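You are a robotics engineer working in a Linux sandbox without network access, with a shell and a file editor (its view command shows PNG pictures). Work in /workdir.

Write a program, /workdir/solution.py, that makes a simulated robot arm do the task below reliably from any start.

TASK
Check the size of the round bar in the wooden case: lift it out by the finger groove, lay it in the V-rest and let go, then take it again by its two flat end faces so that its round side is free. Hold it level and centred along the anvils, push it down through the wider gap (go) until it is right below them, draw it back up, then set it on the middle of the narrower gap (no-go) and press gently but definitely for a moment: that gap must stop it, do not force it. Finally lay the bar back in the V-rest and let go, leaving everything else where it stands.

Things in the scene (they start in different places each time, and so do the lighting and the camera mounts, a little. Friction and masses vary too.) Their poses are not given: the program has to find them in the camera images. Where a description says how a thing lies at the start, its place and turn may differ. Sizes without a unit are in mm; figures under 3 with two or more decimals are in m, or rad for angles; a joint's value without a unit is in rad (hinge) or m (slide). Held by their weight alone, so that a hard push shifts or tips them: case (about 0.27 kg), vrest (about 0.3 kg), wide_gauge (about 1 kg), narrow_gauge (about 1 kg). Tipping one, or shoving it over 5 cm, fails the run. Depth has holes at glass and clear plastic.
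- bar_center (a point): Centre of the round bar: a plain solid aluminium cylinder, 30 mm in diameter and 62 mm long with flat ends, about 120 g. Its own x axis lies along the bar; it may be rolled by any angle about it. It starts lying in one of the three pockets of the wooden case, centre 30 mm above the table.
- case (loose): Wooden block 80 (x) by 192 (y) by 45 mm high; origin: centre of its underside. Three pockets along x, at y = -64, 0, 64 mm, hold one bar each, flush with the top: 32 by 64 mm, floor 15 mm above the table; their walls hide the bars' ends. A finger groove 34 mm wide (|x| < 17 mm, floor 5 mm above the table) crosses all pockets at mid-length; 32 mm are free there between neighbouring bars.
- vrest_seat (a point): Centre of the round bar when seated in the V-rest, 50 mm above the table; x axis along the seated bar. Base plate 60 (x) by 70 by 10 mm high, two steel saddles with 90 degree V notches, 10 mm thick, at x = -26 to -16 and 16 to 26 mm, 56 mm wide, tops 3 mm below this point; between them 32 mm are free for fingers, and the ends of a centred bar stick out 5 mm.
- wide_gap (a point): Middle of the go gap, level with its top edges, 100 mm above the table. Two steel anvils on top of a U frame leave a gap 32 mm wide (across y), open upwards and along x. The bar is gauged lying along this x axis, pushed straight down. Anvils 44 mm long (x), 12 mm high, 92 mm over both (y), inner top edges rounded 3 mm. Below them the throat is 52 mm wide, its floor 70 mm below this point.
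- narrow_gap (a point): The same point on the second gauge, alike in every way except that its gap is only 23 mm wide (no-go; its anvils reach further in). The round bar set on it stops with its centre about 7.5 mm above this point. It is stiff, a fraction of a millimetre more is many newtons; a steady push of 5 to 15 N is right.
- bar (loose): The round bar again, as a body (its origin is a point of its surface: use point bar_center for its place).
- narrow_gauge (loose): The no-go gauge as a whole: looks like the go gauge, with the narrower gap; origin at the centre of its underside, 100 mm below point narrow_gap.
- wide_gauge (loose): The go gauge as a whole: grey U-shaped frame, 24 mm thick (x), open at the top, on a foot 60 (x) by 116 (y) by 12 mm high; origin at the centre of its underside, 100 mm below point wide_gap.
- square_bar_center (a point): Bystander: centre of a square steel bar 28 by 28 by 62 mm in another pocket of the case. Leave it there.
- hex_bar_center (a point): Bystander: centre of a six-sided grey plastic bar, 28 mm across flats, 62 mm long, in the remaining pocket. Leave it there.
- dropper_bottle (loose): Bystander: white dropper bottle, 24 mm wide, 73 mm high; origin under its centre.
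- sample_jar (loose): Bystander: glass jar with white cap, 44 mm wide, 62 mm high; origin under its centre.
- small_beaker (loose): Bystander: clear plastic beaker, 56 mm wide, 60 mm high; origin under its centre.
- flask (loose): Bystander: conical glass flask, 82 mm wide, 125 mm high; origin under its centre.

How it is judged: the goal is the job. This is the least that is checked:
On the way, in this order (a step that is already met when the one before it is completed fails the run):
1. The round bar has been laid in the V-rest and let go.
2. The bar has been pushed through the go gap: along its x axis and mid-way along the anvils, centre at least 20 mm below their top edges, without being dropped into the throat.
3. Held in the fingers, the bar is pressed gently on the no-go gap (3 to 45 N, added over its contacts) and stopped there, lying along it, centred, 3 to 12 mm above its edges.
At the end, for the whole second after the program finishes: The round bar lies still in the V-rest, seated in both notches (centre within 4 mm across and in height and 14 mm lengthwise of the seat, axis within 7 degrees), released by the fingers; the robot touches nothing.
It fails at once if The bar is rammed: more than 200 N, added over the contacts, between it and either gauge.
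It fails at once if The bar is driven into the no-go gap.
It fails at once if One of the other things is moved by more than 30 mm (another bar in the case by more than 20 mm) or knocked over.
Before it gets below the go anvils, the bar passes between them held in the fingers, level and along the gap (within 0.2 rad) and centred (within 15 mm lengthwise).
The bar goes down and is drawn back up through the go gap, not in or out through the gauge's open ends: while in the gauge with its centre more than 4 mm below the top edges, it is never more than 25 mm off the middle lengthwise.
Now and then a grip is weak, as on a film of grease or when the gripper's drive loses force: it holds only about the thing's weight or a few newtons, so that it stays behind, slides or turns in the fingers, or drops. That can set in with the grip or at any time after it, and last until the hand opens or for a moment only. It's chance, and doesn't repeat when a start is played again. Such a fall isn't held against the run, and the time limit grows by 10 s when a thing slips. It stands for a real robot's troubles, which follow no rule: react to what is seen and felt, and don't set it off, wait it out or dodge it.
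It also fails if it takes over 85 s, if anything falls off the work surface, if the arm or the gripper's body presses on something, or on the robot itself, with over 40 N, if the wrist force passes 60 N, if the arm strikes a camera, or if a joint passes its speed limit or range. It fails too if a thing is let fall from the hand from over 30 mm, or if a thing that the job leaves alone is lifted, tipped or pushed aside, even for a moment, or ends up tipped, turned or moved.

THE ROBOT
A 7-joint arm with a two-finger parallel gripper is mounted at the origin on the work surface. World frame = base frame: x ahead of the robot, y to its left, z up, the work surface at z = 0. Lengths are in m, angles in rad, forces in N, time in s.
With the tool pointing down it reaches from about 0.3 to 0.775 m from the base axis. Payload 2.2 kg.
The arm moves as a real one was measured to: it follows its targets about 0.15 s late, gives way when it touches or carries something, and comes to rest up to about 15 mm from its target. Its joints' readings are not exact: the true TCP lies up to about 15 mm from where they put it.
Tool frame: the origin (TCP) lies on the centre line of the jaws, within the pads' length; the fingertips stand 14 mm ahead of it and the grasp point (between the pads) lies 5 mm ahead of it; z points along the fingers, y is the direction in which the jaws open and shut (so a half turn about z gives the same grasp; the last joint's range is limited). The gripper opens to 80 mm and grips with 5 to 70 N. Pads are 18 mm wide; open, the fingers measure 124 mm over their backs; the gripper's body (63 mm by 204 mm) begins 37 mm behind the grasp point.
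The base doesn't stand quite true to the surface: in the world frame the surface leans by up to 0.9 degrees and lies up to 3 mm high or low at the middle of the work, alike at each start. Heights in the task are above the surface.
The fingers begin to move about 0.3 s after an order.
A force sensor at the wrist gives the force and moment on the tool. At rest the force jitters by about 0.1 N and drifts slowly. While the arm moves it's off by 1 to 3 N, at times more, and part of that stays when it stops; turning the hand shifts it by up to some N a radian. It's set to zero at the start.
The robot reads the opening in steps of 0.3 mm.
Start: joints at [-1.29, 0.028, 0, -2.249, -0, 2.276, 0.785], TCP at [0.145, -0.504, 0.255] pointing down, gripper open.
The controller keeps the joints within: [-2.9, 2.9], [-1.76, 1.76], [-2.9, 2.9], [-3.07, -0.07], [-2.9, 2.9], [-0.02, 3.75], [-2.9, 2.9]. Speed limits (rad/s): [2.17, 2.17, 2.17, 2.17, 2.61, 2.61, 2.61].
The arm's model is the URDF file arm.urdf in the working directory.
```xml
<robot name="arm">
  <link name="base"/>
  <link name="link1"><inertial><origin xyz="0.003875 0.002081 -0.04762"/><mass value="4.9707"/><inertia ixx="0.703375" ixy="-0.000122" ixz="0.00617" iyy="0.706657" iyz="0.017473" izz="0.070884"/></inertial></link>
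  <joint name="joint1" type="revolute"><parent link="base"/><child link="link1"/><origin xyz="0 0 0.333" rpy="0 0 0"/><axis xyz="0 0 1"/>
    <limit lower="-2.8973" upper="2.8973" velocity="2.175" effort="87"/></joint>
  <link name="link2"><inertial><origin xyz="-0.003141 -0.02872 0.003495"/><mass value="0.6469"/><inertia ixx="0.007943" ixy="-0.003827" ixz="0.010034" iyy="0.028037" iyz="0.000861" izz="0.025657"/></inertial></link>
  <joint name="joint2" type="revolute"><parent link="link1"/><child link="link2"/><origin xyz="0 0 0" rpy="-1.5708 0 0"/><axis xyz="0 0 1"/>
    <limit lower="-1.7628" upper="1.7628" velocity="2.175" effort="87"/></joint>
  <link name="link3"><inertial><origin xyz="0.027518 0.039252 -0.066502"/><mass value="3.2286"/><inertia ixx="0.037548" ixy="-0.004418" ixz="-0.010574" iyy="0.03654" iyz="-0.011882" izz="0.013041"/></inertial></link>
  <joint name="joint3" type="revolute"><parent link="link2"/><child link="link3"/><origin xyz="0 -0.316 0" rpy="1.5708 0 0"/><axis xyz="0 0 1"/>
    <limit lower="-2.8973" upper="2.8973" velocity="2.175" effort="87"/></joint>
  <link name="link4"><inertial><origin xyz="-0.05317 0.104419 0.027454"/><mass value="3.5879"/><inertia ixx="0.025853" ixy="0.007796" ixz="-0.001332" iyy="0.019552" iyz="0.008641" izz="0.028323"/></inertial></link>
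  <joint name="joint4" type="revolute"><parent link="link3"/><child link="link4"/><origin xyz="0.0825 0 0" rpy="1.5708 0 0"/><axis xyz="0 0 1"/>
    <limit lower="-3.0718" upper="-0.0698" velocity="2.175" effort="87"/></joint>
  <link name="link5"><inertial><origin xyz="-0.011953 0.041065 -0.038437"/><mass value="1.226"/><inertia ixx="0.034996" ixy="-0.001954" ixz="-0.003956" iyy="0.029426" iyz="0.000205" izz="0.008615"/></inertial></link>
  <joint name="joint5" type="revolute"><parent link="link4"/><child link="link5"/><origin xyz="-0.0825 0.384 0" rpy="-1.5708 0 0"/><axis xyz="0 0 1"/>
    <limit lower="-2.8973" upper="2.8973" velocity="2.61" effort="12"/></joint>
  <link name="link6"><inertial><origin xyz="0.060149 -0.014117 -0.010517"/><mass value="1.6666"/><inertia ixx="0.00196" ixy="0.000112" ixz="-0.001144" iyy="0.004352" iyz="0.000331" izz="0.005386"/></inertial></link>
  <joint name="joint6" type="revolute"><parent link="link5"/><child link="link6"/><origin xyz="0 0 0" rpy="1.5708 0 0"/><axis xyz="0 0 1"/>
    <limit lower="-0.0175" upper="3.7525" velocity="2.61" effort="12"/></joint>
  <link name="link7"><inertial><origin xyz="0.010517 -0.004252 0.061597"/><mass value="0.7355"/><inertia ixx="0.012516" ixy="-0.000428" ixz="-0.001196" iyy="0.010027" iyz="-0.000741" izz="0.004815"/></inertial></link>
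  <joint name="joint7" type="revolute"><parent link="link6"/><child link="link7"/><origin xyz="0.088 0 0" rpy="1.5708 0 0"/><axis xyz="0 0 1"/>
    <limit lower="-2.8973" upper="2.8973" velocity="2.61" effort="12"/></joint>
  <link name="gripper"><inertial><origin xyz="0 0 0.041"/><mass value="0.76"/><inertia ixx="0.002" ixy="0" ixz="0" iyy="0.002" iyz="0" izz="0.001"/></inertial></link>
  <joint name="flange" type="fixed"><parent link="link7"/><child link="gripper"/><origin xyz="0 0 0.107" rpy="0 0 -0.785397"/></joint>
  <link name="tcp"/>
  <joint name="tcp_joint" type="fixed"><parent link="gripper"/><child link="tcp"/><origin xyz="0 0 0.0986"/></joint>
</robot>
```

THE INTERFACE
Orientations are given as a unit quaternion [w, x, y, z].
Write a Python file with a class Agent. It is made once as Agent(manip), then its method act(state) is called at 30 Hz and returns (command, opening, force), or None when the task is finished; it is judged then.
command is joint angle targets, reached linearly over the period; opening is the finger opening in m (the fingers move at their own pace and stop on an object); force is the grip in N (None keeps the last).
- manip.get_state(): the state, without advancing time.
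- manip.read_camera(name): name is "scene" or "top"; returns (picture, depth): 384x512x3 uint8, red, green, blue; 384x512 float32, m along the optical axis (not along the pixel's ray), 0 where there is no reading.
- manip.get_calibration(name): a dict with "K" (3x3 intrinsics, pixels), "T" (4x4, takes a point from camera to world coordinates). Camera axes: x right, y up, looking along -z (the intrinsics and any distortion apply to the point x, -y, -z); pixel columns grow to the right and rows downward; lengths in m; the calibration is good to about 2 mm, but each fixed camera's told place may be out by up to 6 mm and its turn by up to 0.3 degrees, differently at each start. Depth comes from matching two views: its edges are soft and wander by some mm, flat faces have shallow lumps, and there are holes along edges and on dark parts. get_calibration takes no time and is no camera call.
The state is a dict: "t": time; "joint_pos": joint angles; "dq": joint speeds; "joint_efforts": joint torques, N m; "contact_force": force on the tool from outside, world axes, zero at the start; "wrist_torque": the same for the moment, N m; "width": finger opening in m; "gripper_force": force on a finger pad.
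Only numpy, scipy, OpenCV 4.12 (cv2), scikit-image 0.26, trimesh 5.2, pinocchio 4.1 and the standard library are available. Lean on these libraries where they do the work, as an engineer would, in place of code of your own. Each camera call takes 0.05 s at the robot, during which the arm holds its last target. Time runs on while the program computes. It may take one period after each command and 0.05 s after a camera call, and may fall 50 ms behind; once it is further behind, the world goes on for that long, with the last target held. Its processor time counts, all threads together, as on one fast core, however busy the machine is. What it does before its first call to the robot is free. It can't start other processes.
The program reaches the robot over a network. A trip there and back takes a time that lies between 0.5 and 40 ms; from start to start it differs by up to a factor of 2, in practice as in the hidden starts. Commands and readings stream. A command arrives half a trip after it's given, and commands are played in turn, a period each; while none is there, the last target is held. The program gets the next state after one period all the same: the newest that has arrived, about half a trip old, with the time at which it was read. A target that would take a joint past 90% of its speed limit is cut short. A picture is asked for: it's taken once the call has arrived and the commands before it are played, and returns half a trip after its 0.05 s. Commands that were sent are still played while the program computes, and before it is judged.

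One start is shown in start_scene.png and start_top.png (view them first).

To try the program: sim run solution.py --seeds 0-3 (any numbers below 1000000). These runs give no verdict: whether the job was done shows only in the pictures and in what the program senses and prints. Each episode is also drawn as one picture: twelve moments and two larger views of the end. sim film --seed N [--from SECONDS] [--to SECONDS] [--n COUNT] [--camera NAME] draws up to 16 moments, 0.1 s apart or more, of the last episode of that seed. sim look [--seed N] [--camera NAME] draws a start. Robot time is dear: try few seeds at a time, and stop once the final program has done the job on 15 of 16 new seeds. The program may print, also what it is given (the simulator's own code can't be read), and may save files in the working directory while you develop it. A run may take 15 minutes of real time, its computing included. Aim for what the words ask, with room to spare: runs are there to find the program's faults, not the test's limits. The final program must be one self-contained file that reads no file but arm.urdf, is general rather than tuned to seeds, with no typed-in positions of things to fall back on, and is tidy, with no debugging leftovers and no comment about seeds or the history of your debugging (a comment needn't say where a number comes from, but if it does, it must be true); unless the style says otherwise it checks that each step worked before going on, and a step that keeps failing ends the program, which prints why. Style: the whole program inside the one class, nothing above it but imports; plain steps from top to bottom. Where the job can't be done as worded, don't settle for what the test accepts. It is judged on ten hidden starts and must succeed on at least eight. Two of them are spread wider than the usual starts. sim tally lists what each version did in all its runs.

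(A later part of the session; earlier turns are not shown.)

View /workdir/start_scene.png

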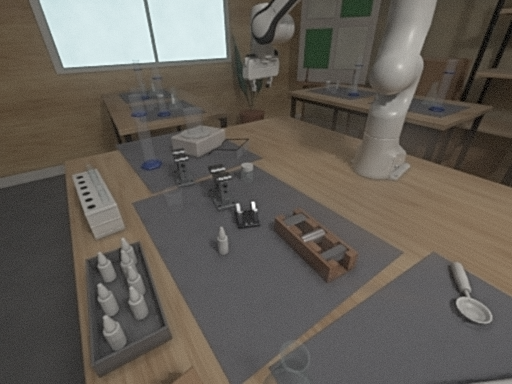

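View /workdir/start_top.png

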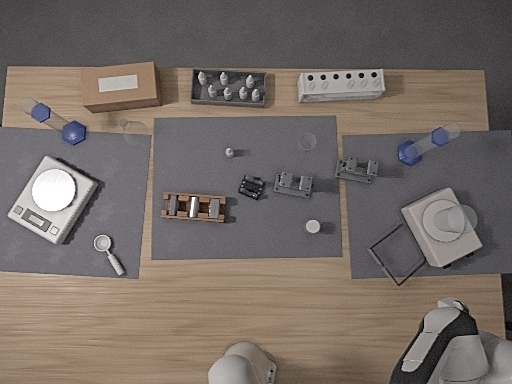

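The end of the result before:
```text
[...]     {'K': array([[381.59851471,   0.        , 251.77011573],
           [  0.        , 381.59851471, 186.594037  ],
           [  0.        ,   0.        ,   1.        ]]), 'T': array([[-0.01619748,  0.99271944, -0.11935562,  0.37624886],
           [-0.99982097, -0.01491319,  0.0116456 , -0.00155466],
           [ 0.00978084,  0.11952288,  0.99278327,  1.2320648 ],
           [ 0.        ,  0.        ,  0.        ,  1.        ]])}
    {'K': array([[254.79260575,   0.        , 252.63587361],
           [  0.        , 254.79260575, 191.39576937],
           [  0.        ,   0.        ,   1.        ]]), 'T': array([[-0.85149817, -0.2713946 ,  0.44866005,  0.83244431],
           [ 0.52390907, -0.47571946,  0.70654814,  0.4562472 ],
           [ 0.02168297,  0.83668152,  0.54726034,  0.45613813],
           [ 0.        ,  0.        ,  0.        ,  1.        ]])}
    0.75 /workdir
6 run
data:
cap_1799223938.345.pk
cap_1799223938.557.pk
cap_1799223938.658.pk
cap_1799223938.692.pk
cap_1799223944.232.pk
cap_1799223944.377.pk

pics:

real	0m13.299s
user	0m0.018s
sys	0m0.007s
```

```bash
cd /workdir; cat > dev/v1.py <<'E'
import numpy as np, pickle, glob, cv2
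fs=sorted(glob.glob('data/cap*'))
def cloud(dep,cal):
    K,T=cal['K'],cal['T']; v,u=np.mgrid[:384,:512]
    p=np.stack([(u-K[0,2])/K[0,0]*dep,-(v-K[1,2])/K[1,1]*dep,-dep],-1)
    return p@T[:3,:3].T+T[:3,3]
rows=[];rows2=[]
for f in fs:
    d=pickle.load(open(f,'rb'))
    for n,(a,b,c,e),R in (('top',(100,270,130,410),rows),('scene',(130,300,130,410),rows2)):
        im=np.mean([x[0] for x in d[n]['fr']],0).astype(np.uint8)
        D=np.array([x[1] for x in d[n]['fr']]); D[D==0]=np.nan
        dep=np.nanmean(D,0); P=cloud(dep,d[n]['cal'])
        z=cv2.applyColorMap(np.clip((np.nan_to_num(P[...,2],nan=-1)+.01)/.12*255,0,255).astype(np.uint8),cv2.COLORMAP_TURBO); z[np.isnan(dep)]=0
        R.append(cv2.resize(np.hstack([im[a:b,c:e,::-1],z[a:b,c:e]]),None,fx=3,fy=3,interpolation=cv2.INTER_NEAREST))
        print(f,n,d[n]['cal']['T'][:3,3],np.nanmedian(np.nanstd(D,0)[a:b,c:e]))
cv2.imwrite('pics/a.png',np.vstack(rows[:3]));cv2.imwrite('pics/b.png',np.vstack(rows2[:3]));cv2.imwrite('pics/c.png',np.vstack(rows[3:]))
E
python dev/v1.py 2>/dev/null
```

View /workdir/pics/a.png

View /workdir/pics/b.png

View /workdir/pics/c.png

```text
data/cap_1799223938.345.pk top [ 0.36626411 -0.01346199  1.24088181] 0.0023312282
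data/cap_1799223938.345.pk scene [0.82899216 0.44721401 0.43181149] 0.0013598029
data/cap_1799223938.557.pk top [ 0.39070102 -0.01335026  1.24718918] 0.0022897397
data/cap_1799223938.557.pk scene [0.84464053 0.45915953 0.45737293] 0.0013898074
data/cap_1799223938.658.pk top [0.37767439 0.00345431 1.24635424] 0.002327385
data/cap_1799223938.658.pk scene [0.84542102 0.47460907 0.45621255] 0.0014369374
data/cap_1799223938.692.pk top [ 0.38384481 -0.02388211  1.21980865] 0.0022481433
data/cap_1799223938.692.pk scene [0.82606246 0.46834959 0.47032985] 0.0014074902
data/cap_1799223944.232.pk top [ 0.36730833 -0.02658908  1.2441795 ] 0.0023352923
data/cap_1799223944.232.pk scene [0.84221284 0.48424439 0.45718617] 0.0014371813
data/cap_1799223944.377.pk top [ 0.37624886 -0.00155466  1.2320648 ] 0.0022766758
data/cap_1799223944.377.pk scene [0.83244431 0.4562472  0.45613813] 0.001397974
```

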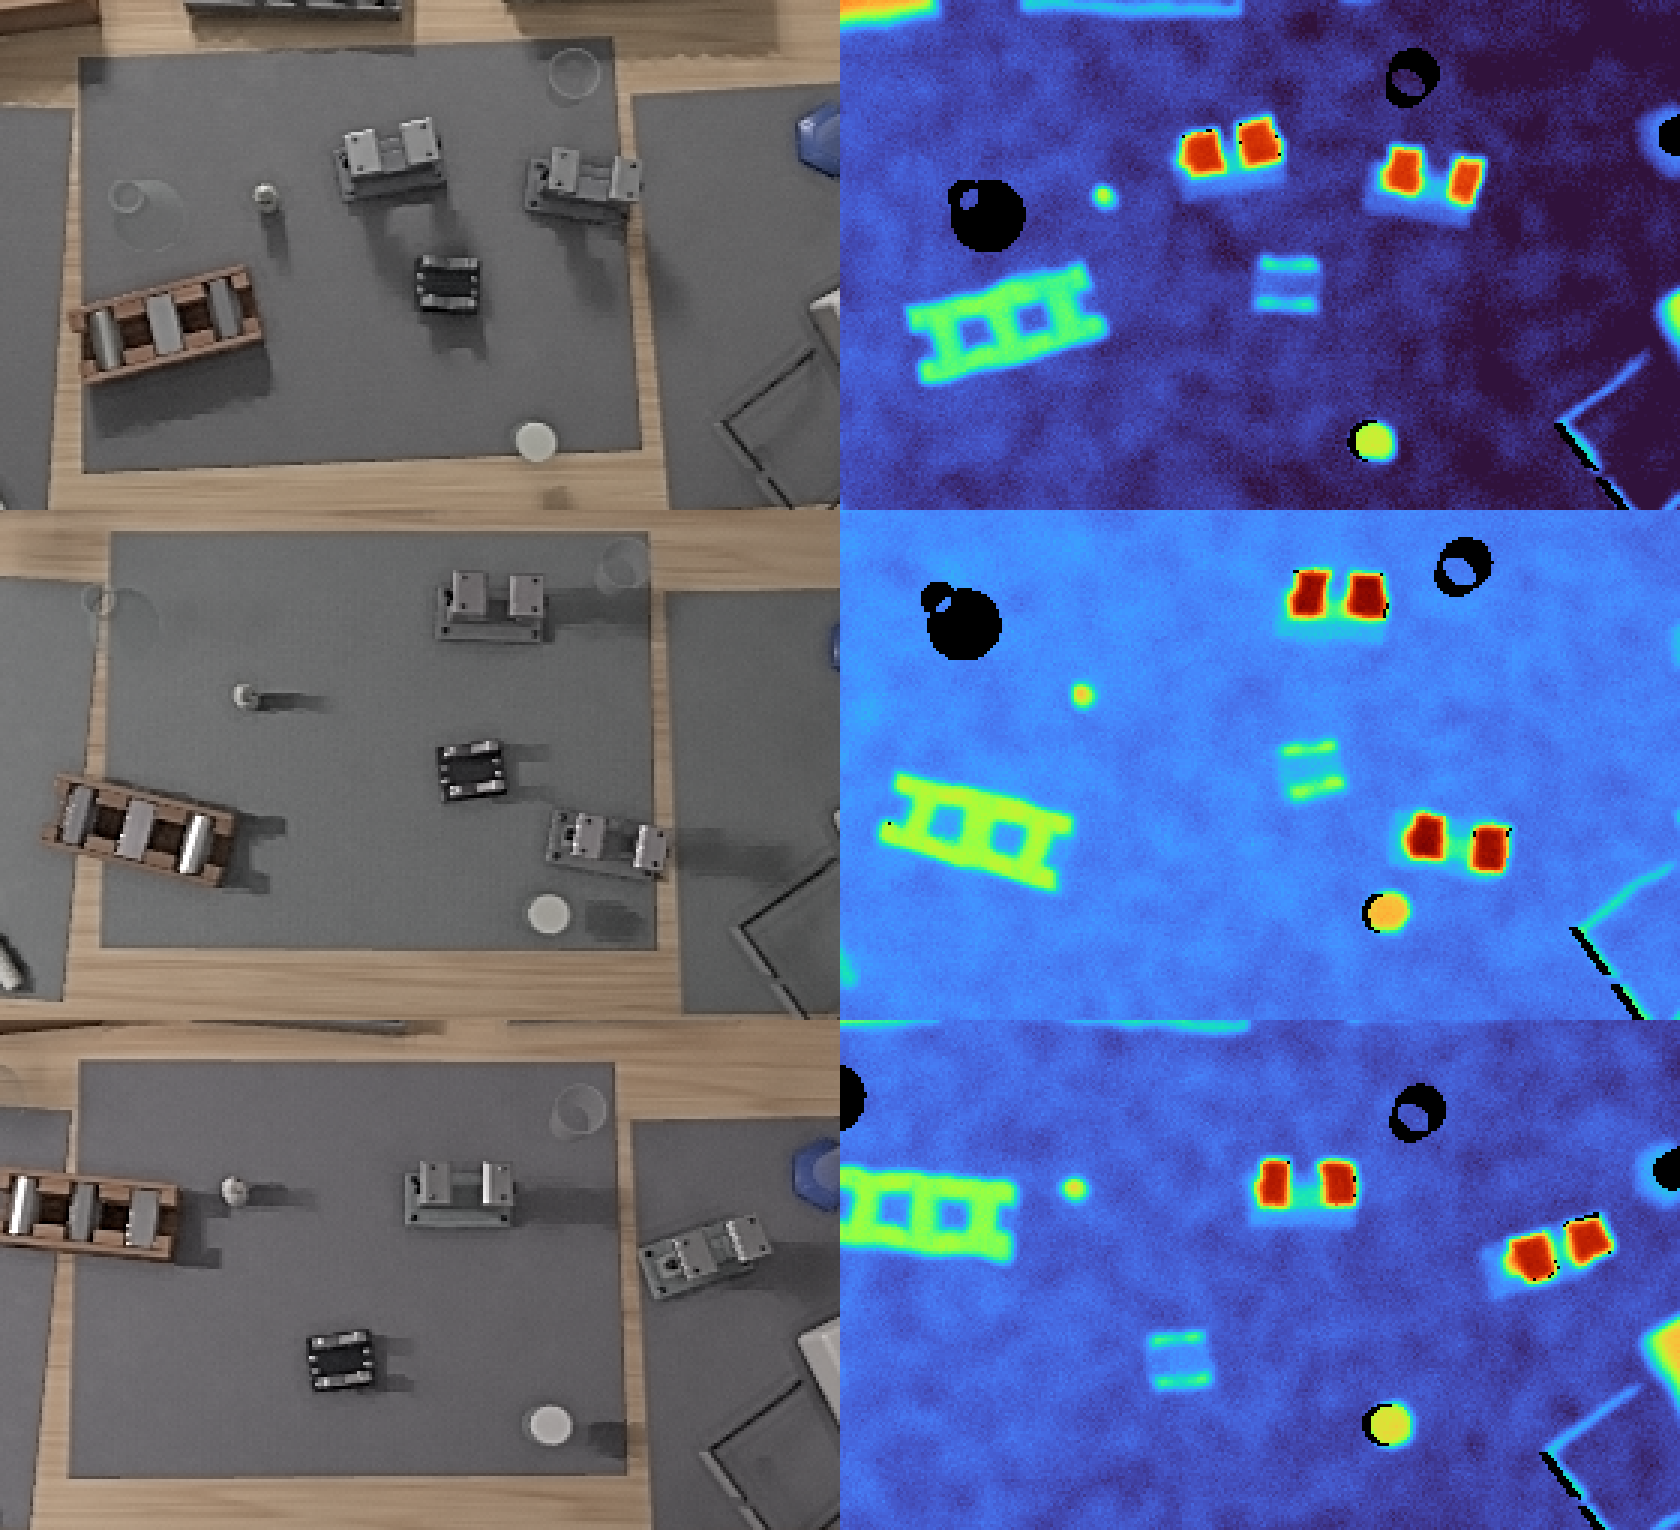

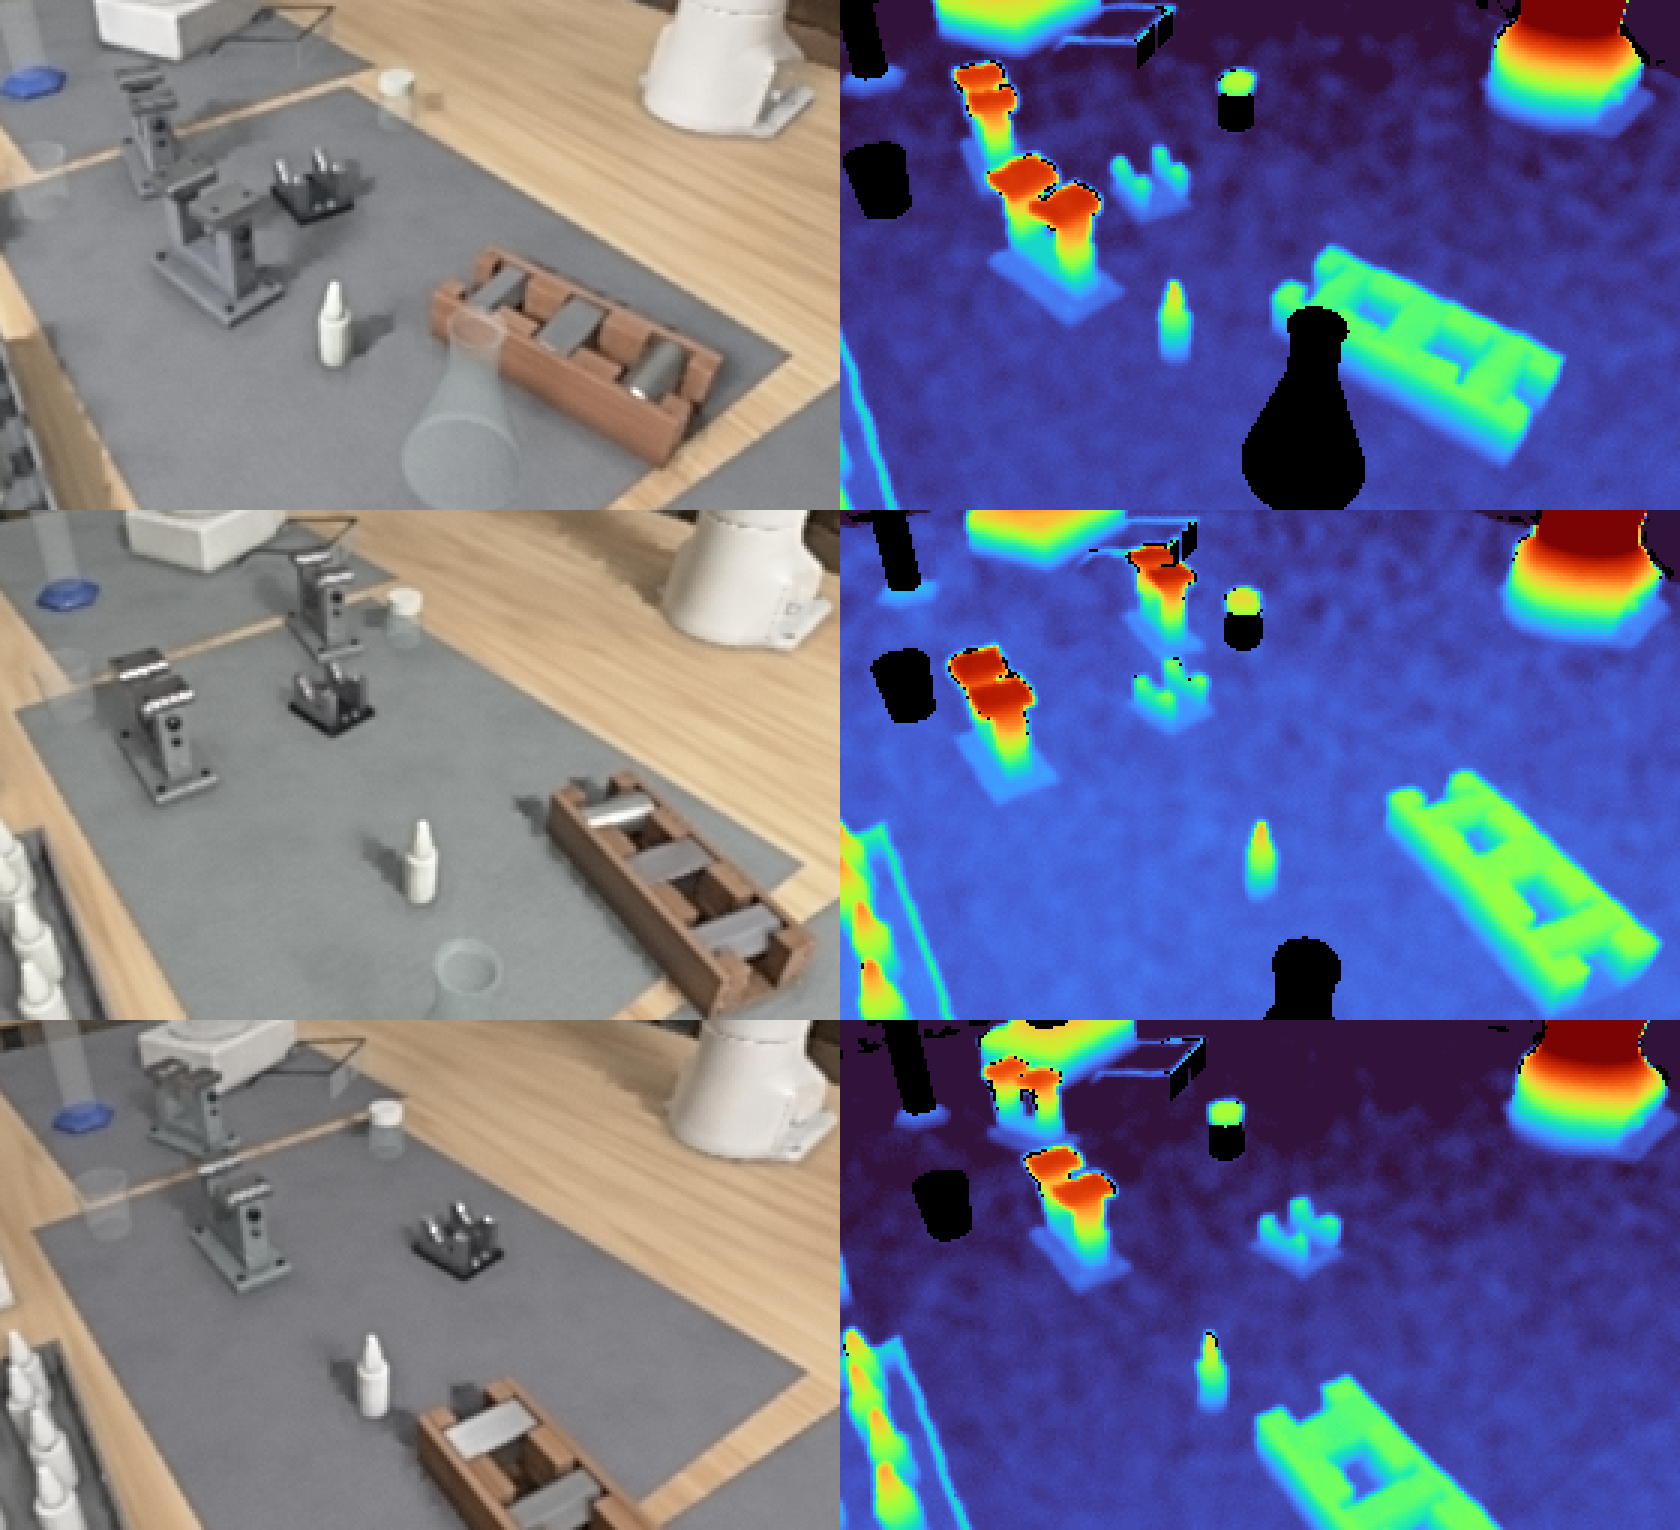

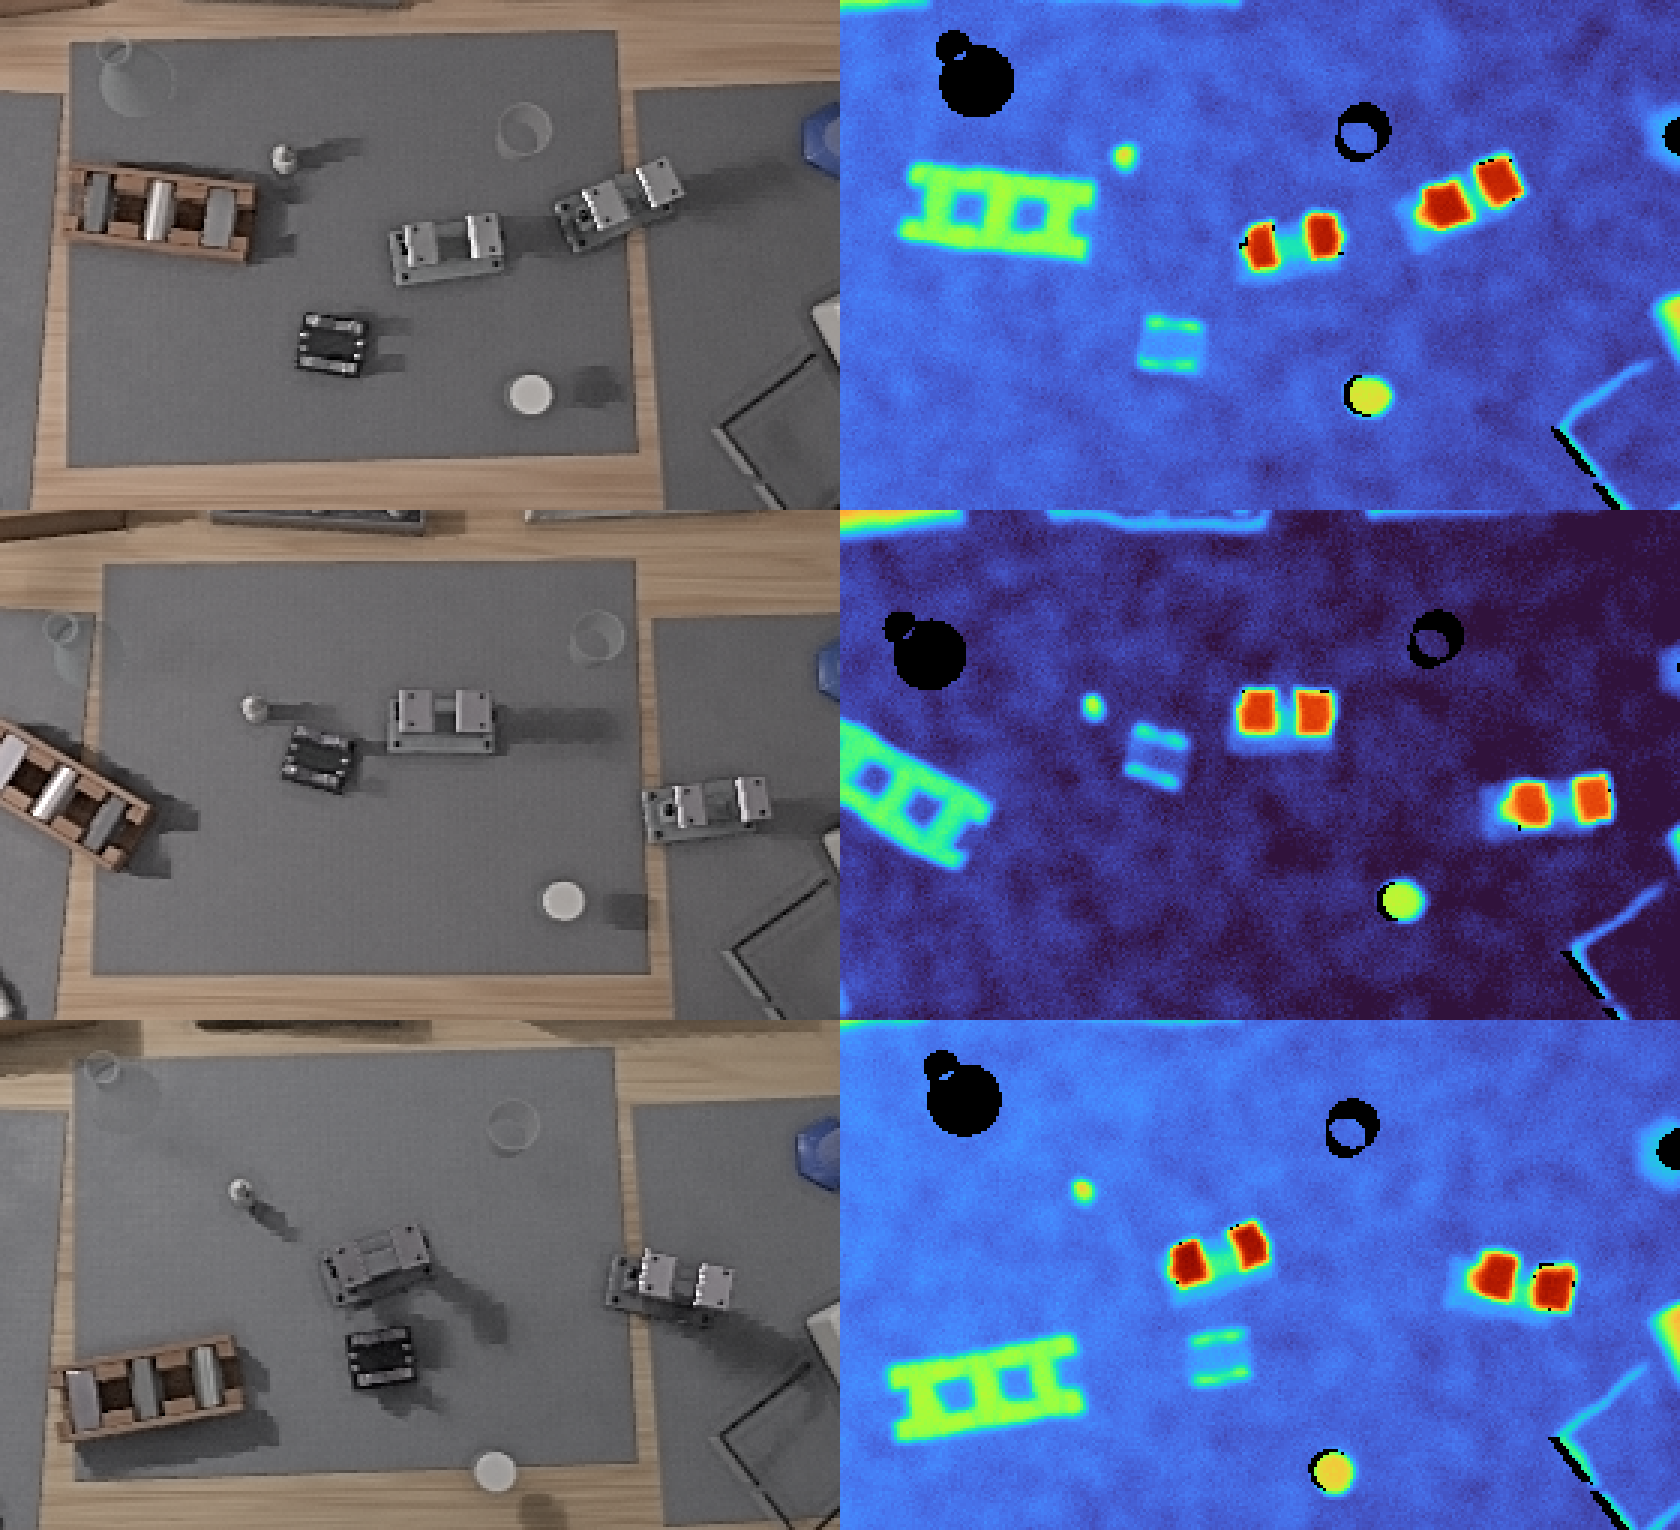

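```bash
cd /workdir; cat > dev/arm.py <<'E'
import numpy as np, time, os, pickle, pinocchio as pin
class Agent:
    def __init__(s, m):
        s.m=m; s.model=pin.buildModelFromUrdf('arm.urdf'); s.data=s.model.createData(); s.f=s.model.getFrameId('tcp')
        s.g=s.run(); s.log=[]; s.shots=[]; s.w=0.08; s.tag=''
    def fk(s,q):
        pin.framesForwardKinematics(s.model,s.data,q); return s.data.oMf[s.f].copy()
    def ik(s,p,yaw,q):
        c,n=np.cos(yaw),np.sin(yaw); R=np.array([[c,n,0],[n,-c,0],[0,0,-1.]]); q=q.copy()
        for i in range(10):
            M=s.fk(q); e=np.r_[p-M.translation,pin.log3(R@M.rotation.T)]
            J=pin.computeFrameJacobian(s.model,s.data,q,s.f,pin.LOCAL_WORLD_ALIGNED)
            k=[0,1,3,4,5,6]; q[k]+=np.linalg.solve(J[:,k],e)
            if abs(e).max()<1e-6:break
        return q
    def act(s,st):
        s.st=st
        try: next(s.g)
        except StopIteration:
            pickle.dump(dict(log=s.log,shots=s.shots,cal={n:s.m.get_calibration(n) for n in ['top','scene']}),open(f'/workdir/data/arm_{s.m.get_calibration("top")["T"][0,3]:.5f}.pk','wb')); return None
        s.log.append(dict(st,cmd=s.q.copy(),tag=s.tag,pr=s.p.copy(),pm=s.fk(st['joint_pos']).translation.copy(),wc=s.w))
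        return s.q,s.w,20
    def move(s,p,yaw,T,lin=False):
        p0,y0=s.p.copy(),s.yaw; n=int(T*30)
        for i in range(1,n+1):
            u=i/n; u=u if lin else u**3*(10-15*u+6*u*u)
            s.p=p0+(np.array(p)-p0)*u; s.yaw=y0+(yaw-y0)*u; s.q=s.ik(s.p,s.yaw,s.q); yield
    def wait(s,T):
        for i in range(int(T*30)): yield
    def shot(s):
        s.shots.append(dict(st=s.st,**{n:[s.m.read_camera(n) for i in range(3)] for n in ['top','scene']}))
    def run(s):
        s.q=s.st['joint_pos'].copy(); M=s.fk(s.q); s.p=M.translation.copy(); s.yaw=np.arctan2(M.rotation[1,0],M.rotation[0,0]); print(s.yaw)
        s.shot()
        for p,y,w,T in [((.5,-.25,.2),1.57*-1,.08,2),((.55,-.05,.2),-1.57,.062,1.5),((.45,0,.2),-1.57,.08,1.2),((.45,0,.2),0,.05,1.5),((.5,.2,.2),0,.05,1.5),((.6,.2,.2),.3,.03,1.2),((.42,.2,.2),-.7,.08,1.5),((.5,0,.2),-.7,0,1.5)]:
            s.w=w
            yield from s.move(p,y,T); yield from s.wait(.8); s.shot()
        s.tag='slow'
        for d in [(0,0,-.03),(0,0,.03),(0,.01,0),(0,-.01,0),(.01,0,0),(-.01,0,0)]:
            yield from s.move(s.p+d,s.yaw,2,True); yield from s.wait(.7)
E
sim run dev/arm.py --seeds 0-1; cat > dev/plot.py <<'E'
import numpy as np, cv2
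def plot(t,panels,fn,W=1600,H=220):
    out=[]
    cols=[(0,0,220),(0,150,0),(220,0,0),(0,150,220),(200,0,200),(150,150,0),(0,0,0)]
    for name,Y in panels:
        Y=np.array(Y,float).reshape(len(t),-1); im=np.full((H,W,3),255,np.uint8); lo,hi=np.nanmin(Y),np.nanmax(Y); hi+=1e-9
        X=(60+(t-t[0])/(t[-1]-t[0])*(W-70))
        for v in np.linspace(lo,hi,7):
            y=int(H-15-(v-lo)/(hi-lo)*(H-30)); cv2.line(im,(60,y),(W,y),(225,225,225)); cv2.putText(im,f'{v:.2f}',(0,y+4),0,.4,(0,0,0))
        for v in range(int(t[0])+1,int(t[-1])+1):
            x=int(60+(v-t[0])/(t[-1]-t[0])*(W-70)); cv2.line(im,(x,0),(x,H),(225,225,225)); cv2.putText(im,str(v),(x,H-2),0,.35,(0,0,0))
        for k in range(Y.shape[1]):
            cv2.polylines(im,[(np.c_[X,H-15-(Y[:,k]-lo)/(hi-lo)*(H-30)]*16).astype(np.int32)],False,cols[k%7],1,cv2.LINE_AA,4)
        cv2.putText(im,name,(70,12),0,.5,(0,0,0)); out.append(im)
    cv2.imwrite(fn,np.vstack(out))
E
cat > dev/v2.py <<'E'
import pickle,glob,numpy as np,sys
from plot import plot
d=pickle.load(open(sorted(glob.glob('data/arm*'))[0],'rb'));L=d['log'];g=lambda k:np.array([l[k] for l in L])
t=g('t');sl=g('tag')=='slow'
plot(t,[('err mm',np.clip((g('pm')-g('pr'))*1e3,-15,15)),('qerr mrad',np.clip((g('joint_pos')-g('cmd'))*1e3,-20,20)),('F',g('contact_force')),('T',g('wrist_torque')),('w',np.c_[g('width'),g('wc')]*1e3)],'pics/a.png')
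plot(t[sl],[('p'+'xyz'[i],np.c_[g('pr')[sl,i],g('pm')[sl,i]]*1e3) for i in range(3)]+[('qerr',(g('joint_pos')-g('cmd'))[sl]*1e3),('F',g('contact_force')[sl]),('T',g('wrist_torque')[sl])],'pics/b.png')
E
python dev/v2.py; ls pics
```

View /workdir/pics/a.png

View /workdir/pics/b.png

```text
seed 0: stopped at 37.63 s: the program stopped with an error, or used up its computing time (37.63 s)
  peaks (forces smoothed over 0.04 s; joint_speed as a share of its limit): {'wrist_N': 1.26, 'joint_speed': 0.73}
  printed:
    Traceback (most recent call last):
      File "/workdir/dev/arm.py", line 18, in act
        try: next(s.g)
             ~~~~^^^^^
    StopIteration
    
    During handling of the above exception, another exception occurred:
    
    Traceback (most recent call last):
      File "/workdir/dev/arm.py", line 20, in act
        pickle.dump(dict(log=s.log,shots=s.shots,cal={n:s.m.get_calibration(n) for n in ['top','scene']}),open(f'/workdir/data/arm_{s.m.get_calibration("top")["T"][0,3]:.5f}.pk','wb')); return None
        ~~~~~~~~~~~^^^^^^^^^^^^^^^^^^^^^^^^^^^^^^^^^^^^^^^^^^^^^^^^^^^^^^^^^^^^^^^^^^^^^^^^^^^^^^^^^^^^^^^^^^^^^^^^^^^^^^^^^^^^^^^^^^^^^^^^^^^^^^^^^^^^^^^^^^^^^^^^^^^^^^^^^^^^^^^^^^^^^
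    OSError: [Errno 27] File too large
    -1.2900062987272696
seed 1: stopped at 37.80 s: the program stopped with an error, or used up its computing time (37.8 s)
  peaks (forces smoothed over 0.04 s; joint_speed as a share of its limit): {'wrist_N': 1.26, 'joint_speed': 0.73}
  printed:
    Traceback (most recent call last):
      File "/workdir/dev/arm.py", line 18, in act
        try: next(s.g)
             ~~~~^^^^^
    StopIteration
    
    During handling of the above exception, another exception occurred:
    
    Traceback (most recent call last):
      File "/workdir/dev/arm.py", line 20, in act
        pickle.dump(dict(log=s.log,shots=s.shots,cal={n:s.m.get_calibration(n) for n in ['top','scene']}),open(f'/workdir/data/arm_{s.m.get_calibration("top")["T"][0,3]:.5f}.pk','wb')); return None
        ~~~~~~~~~~~^^^^^^^^^^^^^^^^^^^^^^^^^^^^^^^^^^^^^^^^^^^^^^^^^^^^^^^^^^^^^^^^^^^^^^^^^^^^^^^^^^^^^^^^^^^^^^^^^^^^^^^^^^^^^^^^^^^^^^^^^^^^^^^^^^^^^^^^^^^^^^^^^^^^^^^^^^^^^^^^^^^^^
    OSError: [Errno 27] File too large
    -1.2899949605691376
seed 0 drawn, picture: /workdir/pics/film_8_0.png
seed 1 drawn, picture: /workdir/pics/film_8_1.png
2 run
a.png
b.png
c.png
film_8_0.png
film_8_1.png
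Traceback (most recent call last):
  File "/workdir/dev/v2.py", line 3, in <module>
    d=pickle.load(open(sorted(glob.glob('data/arm*'))[0],'rb'));L=d['log'];g=lambda k:np.array([l[k] for l in L])
_pickle.UnpicklingError: pickle data was truncated
```

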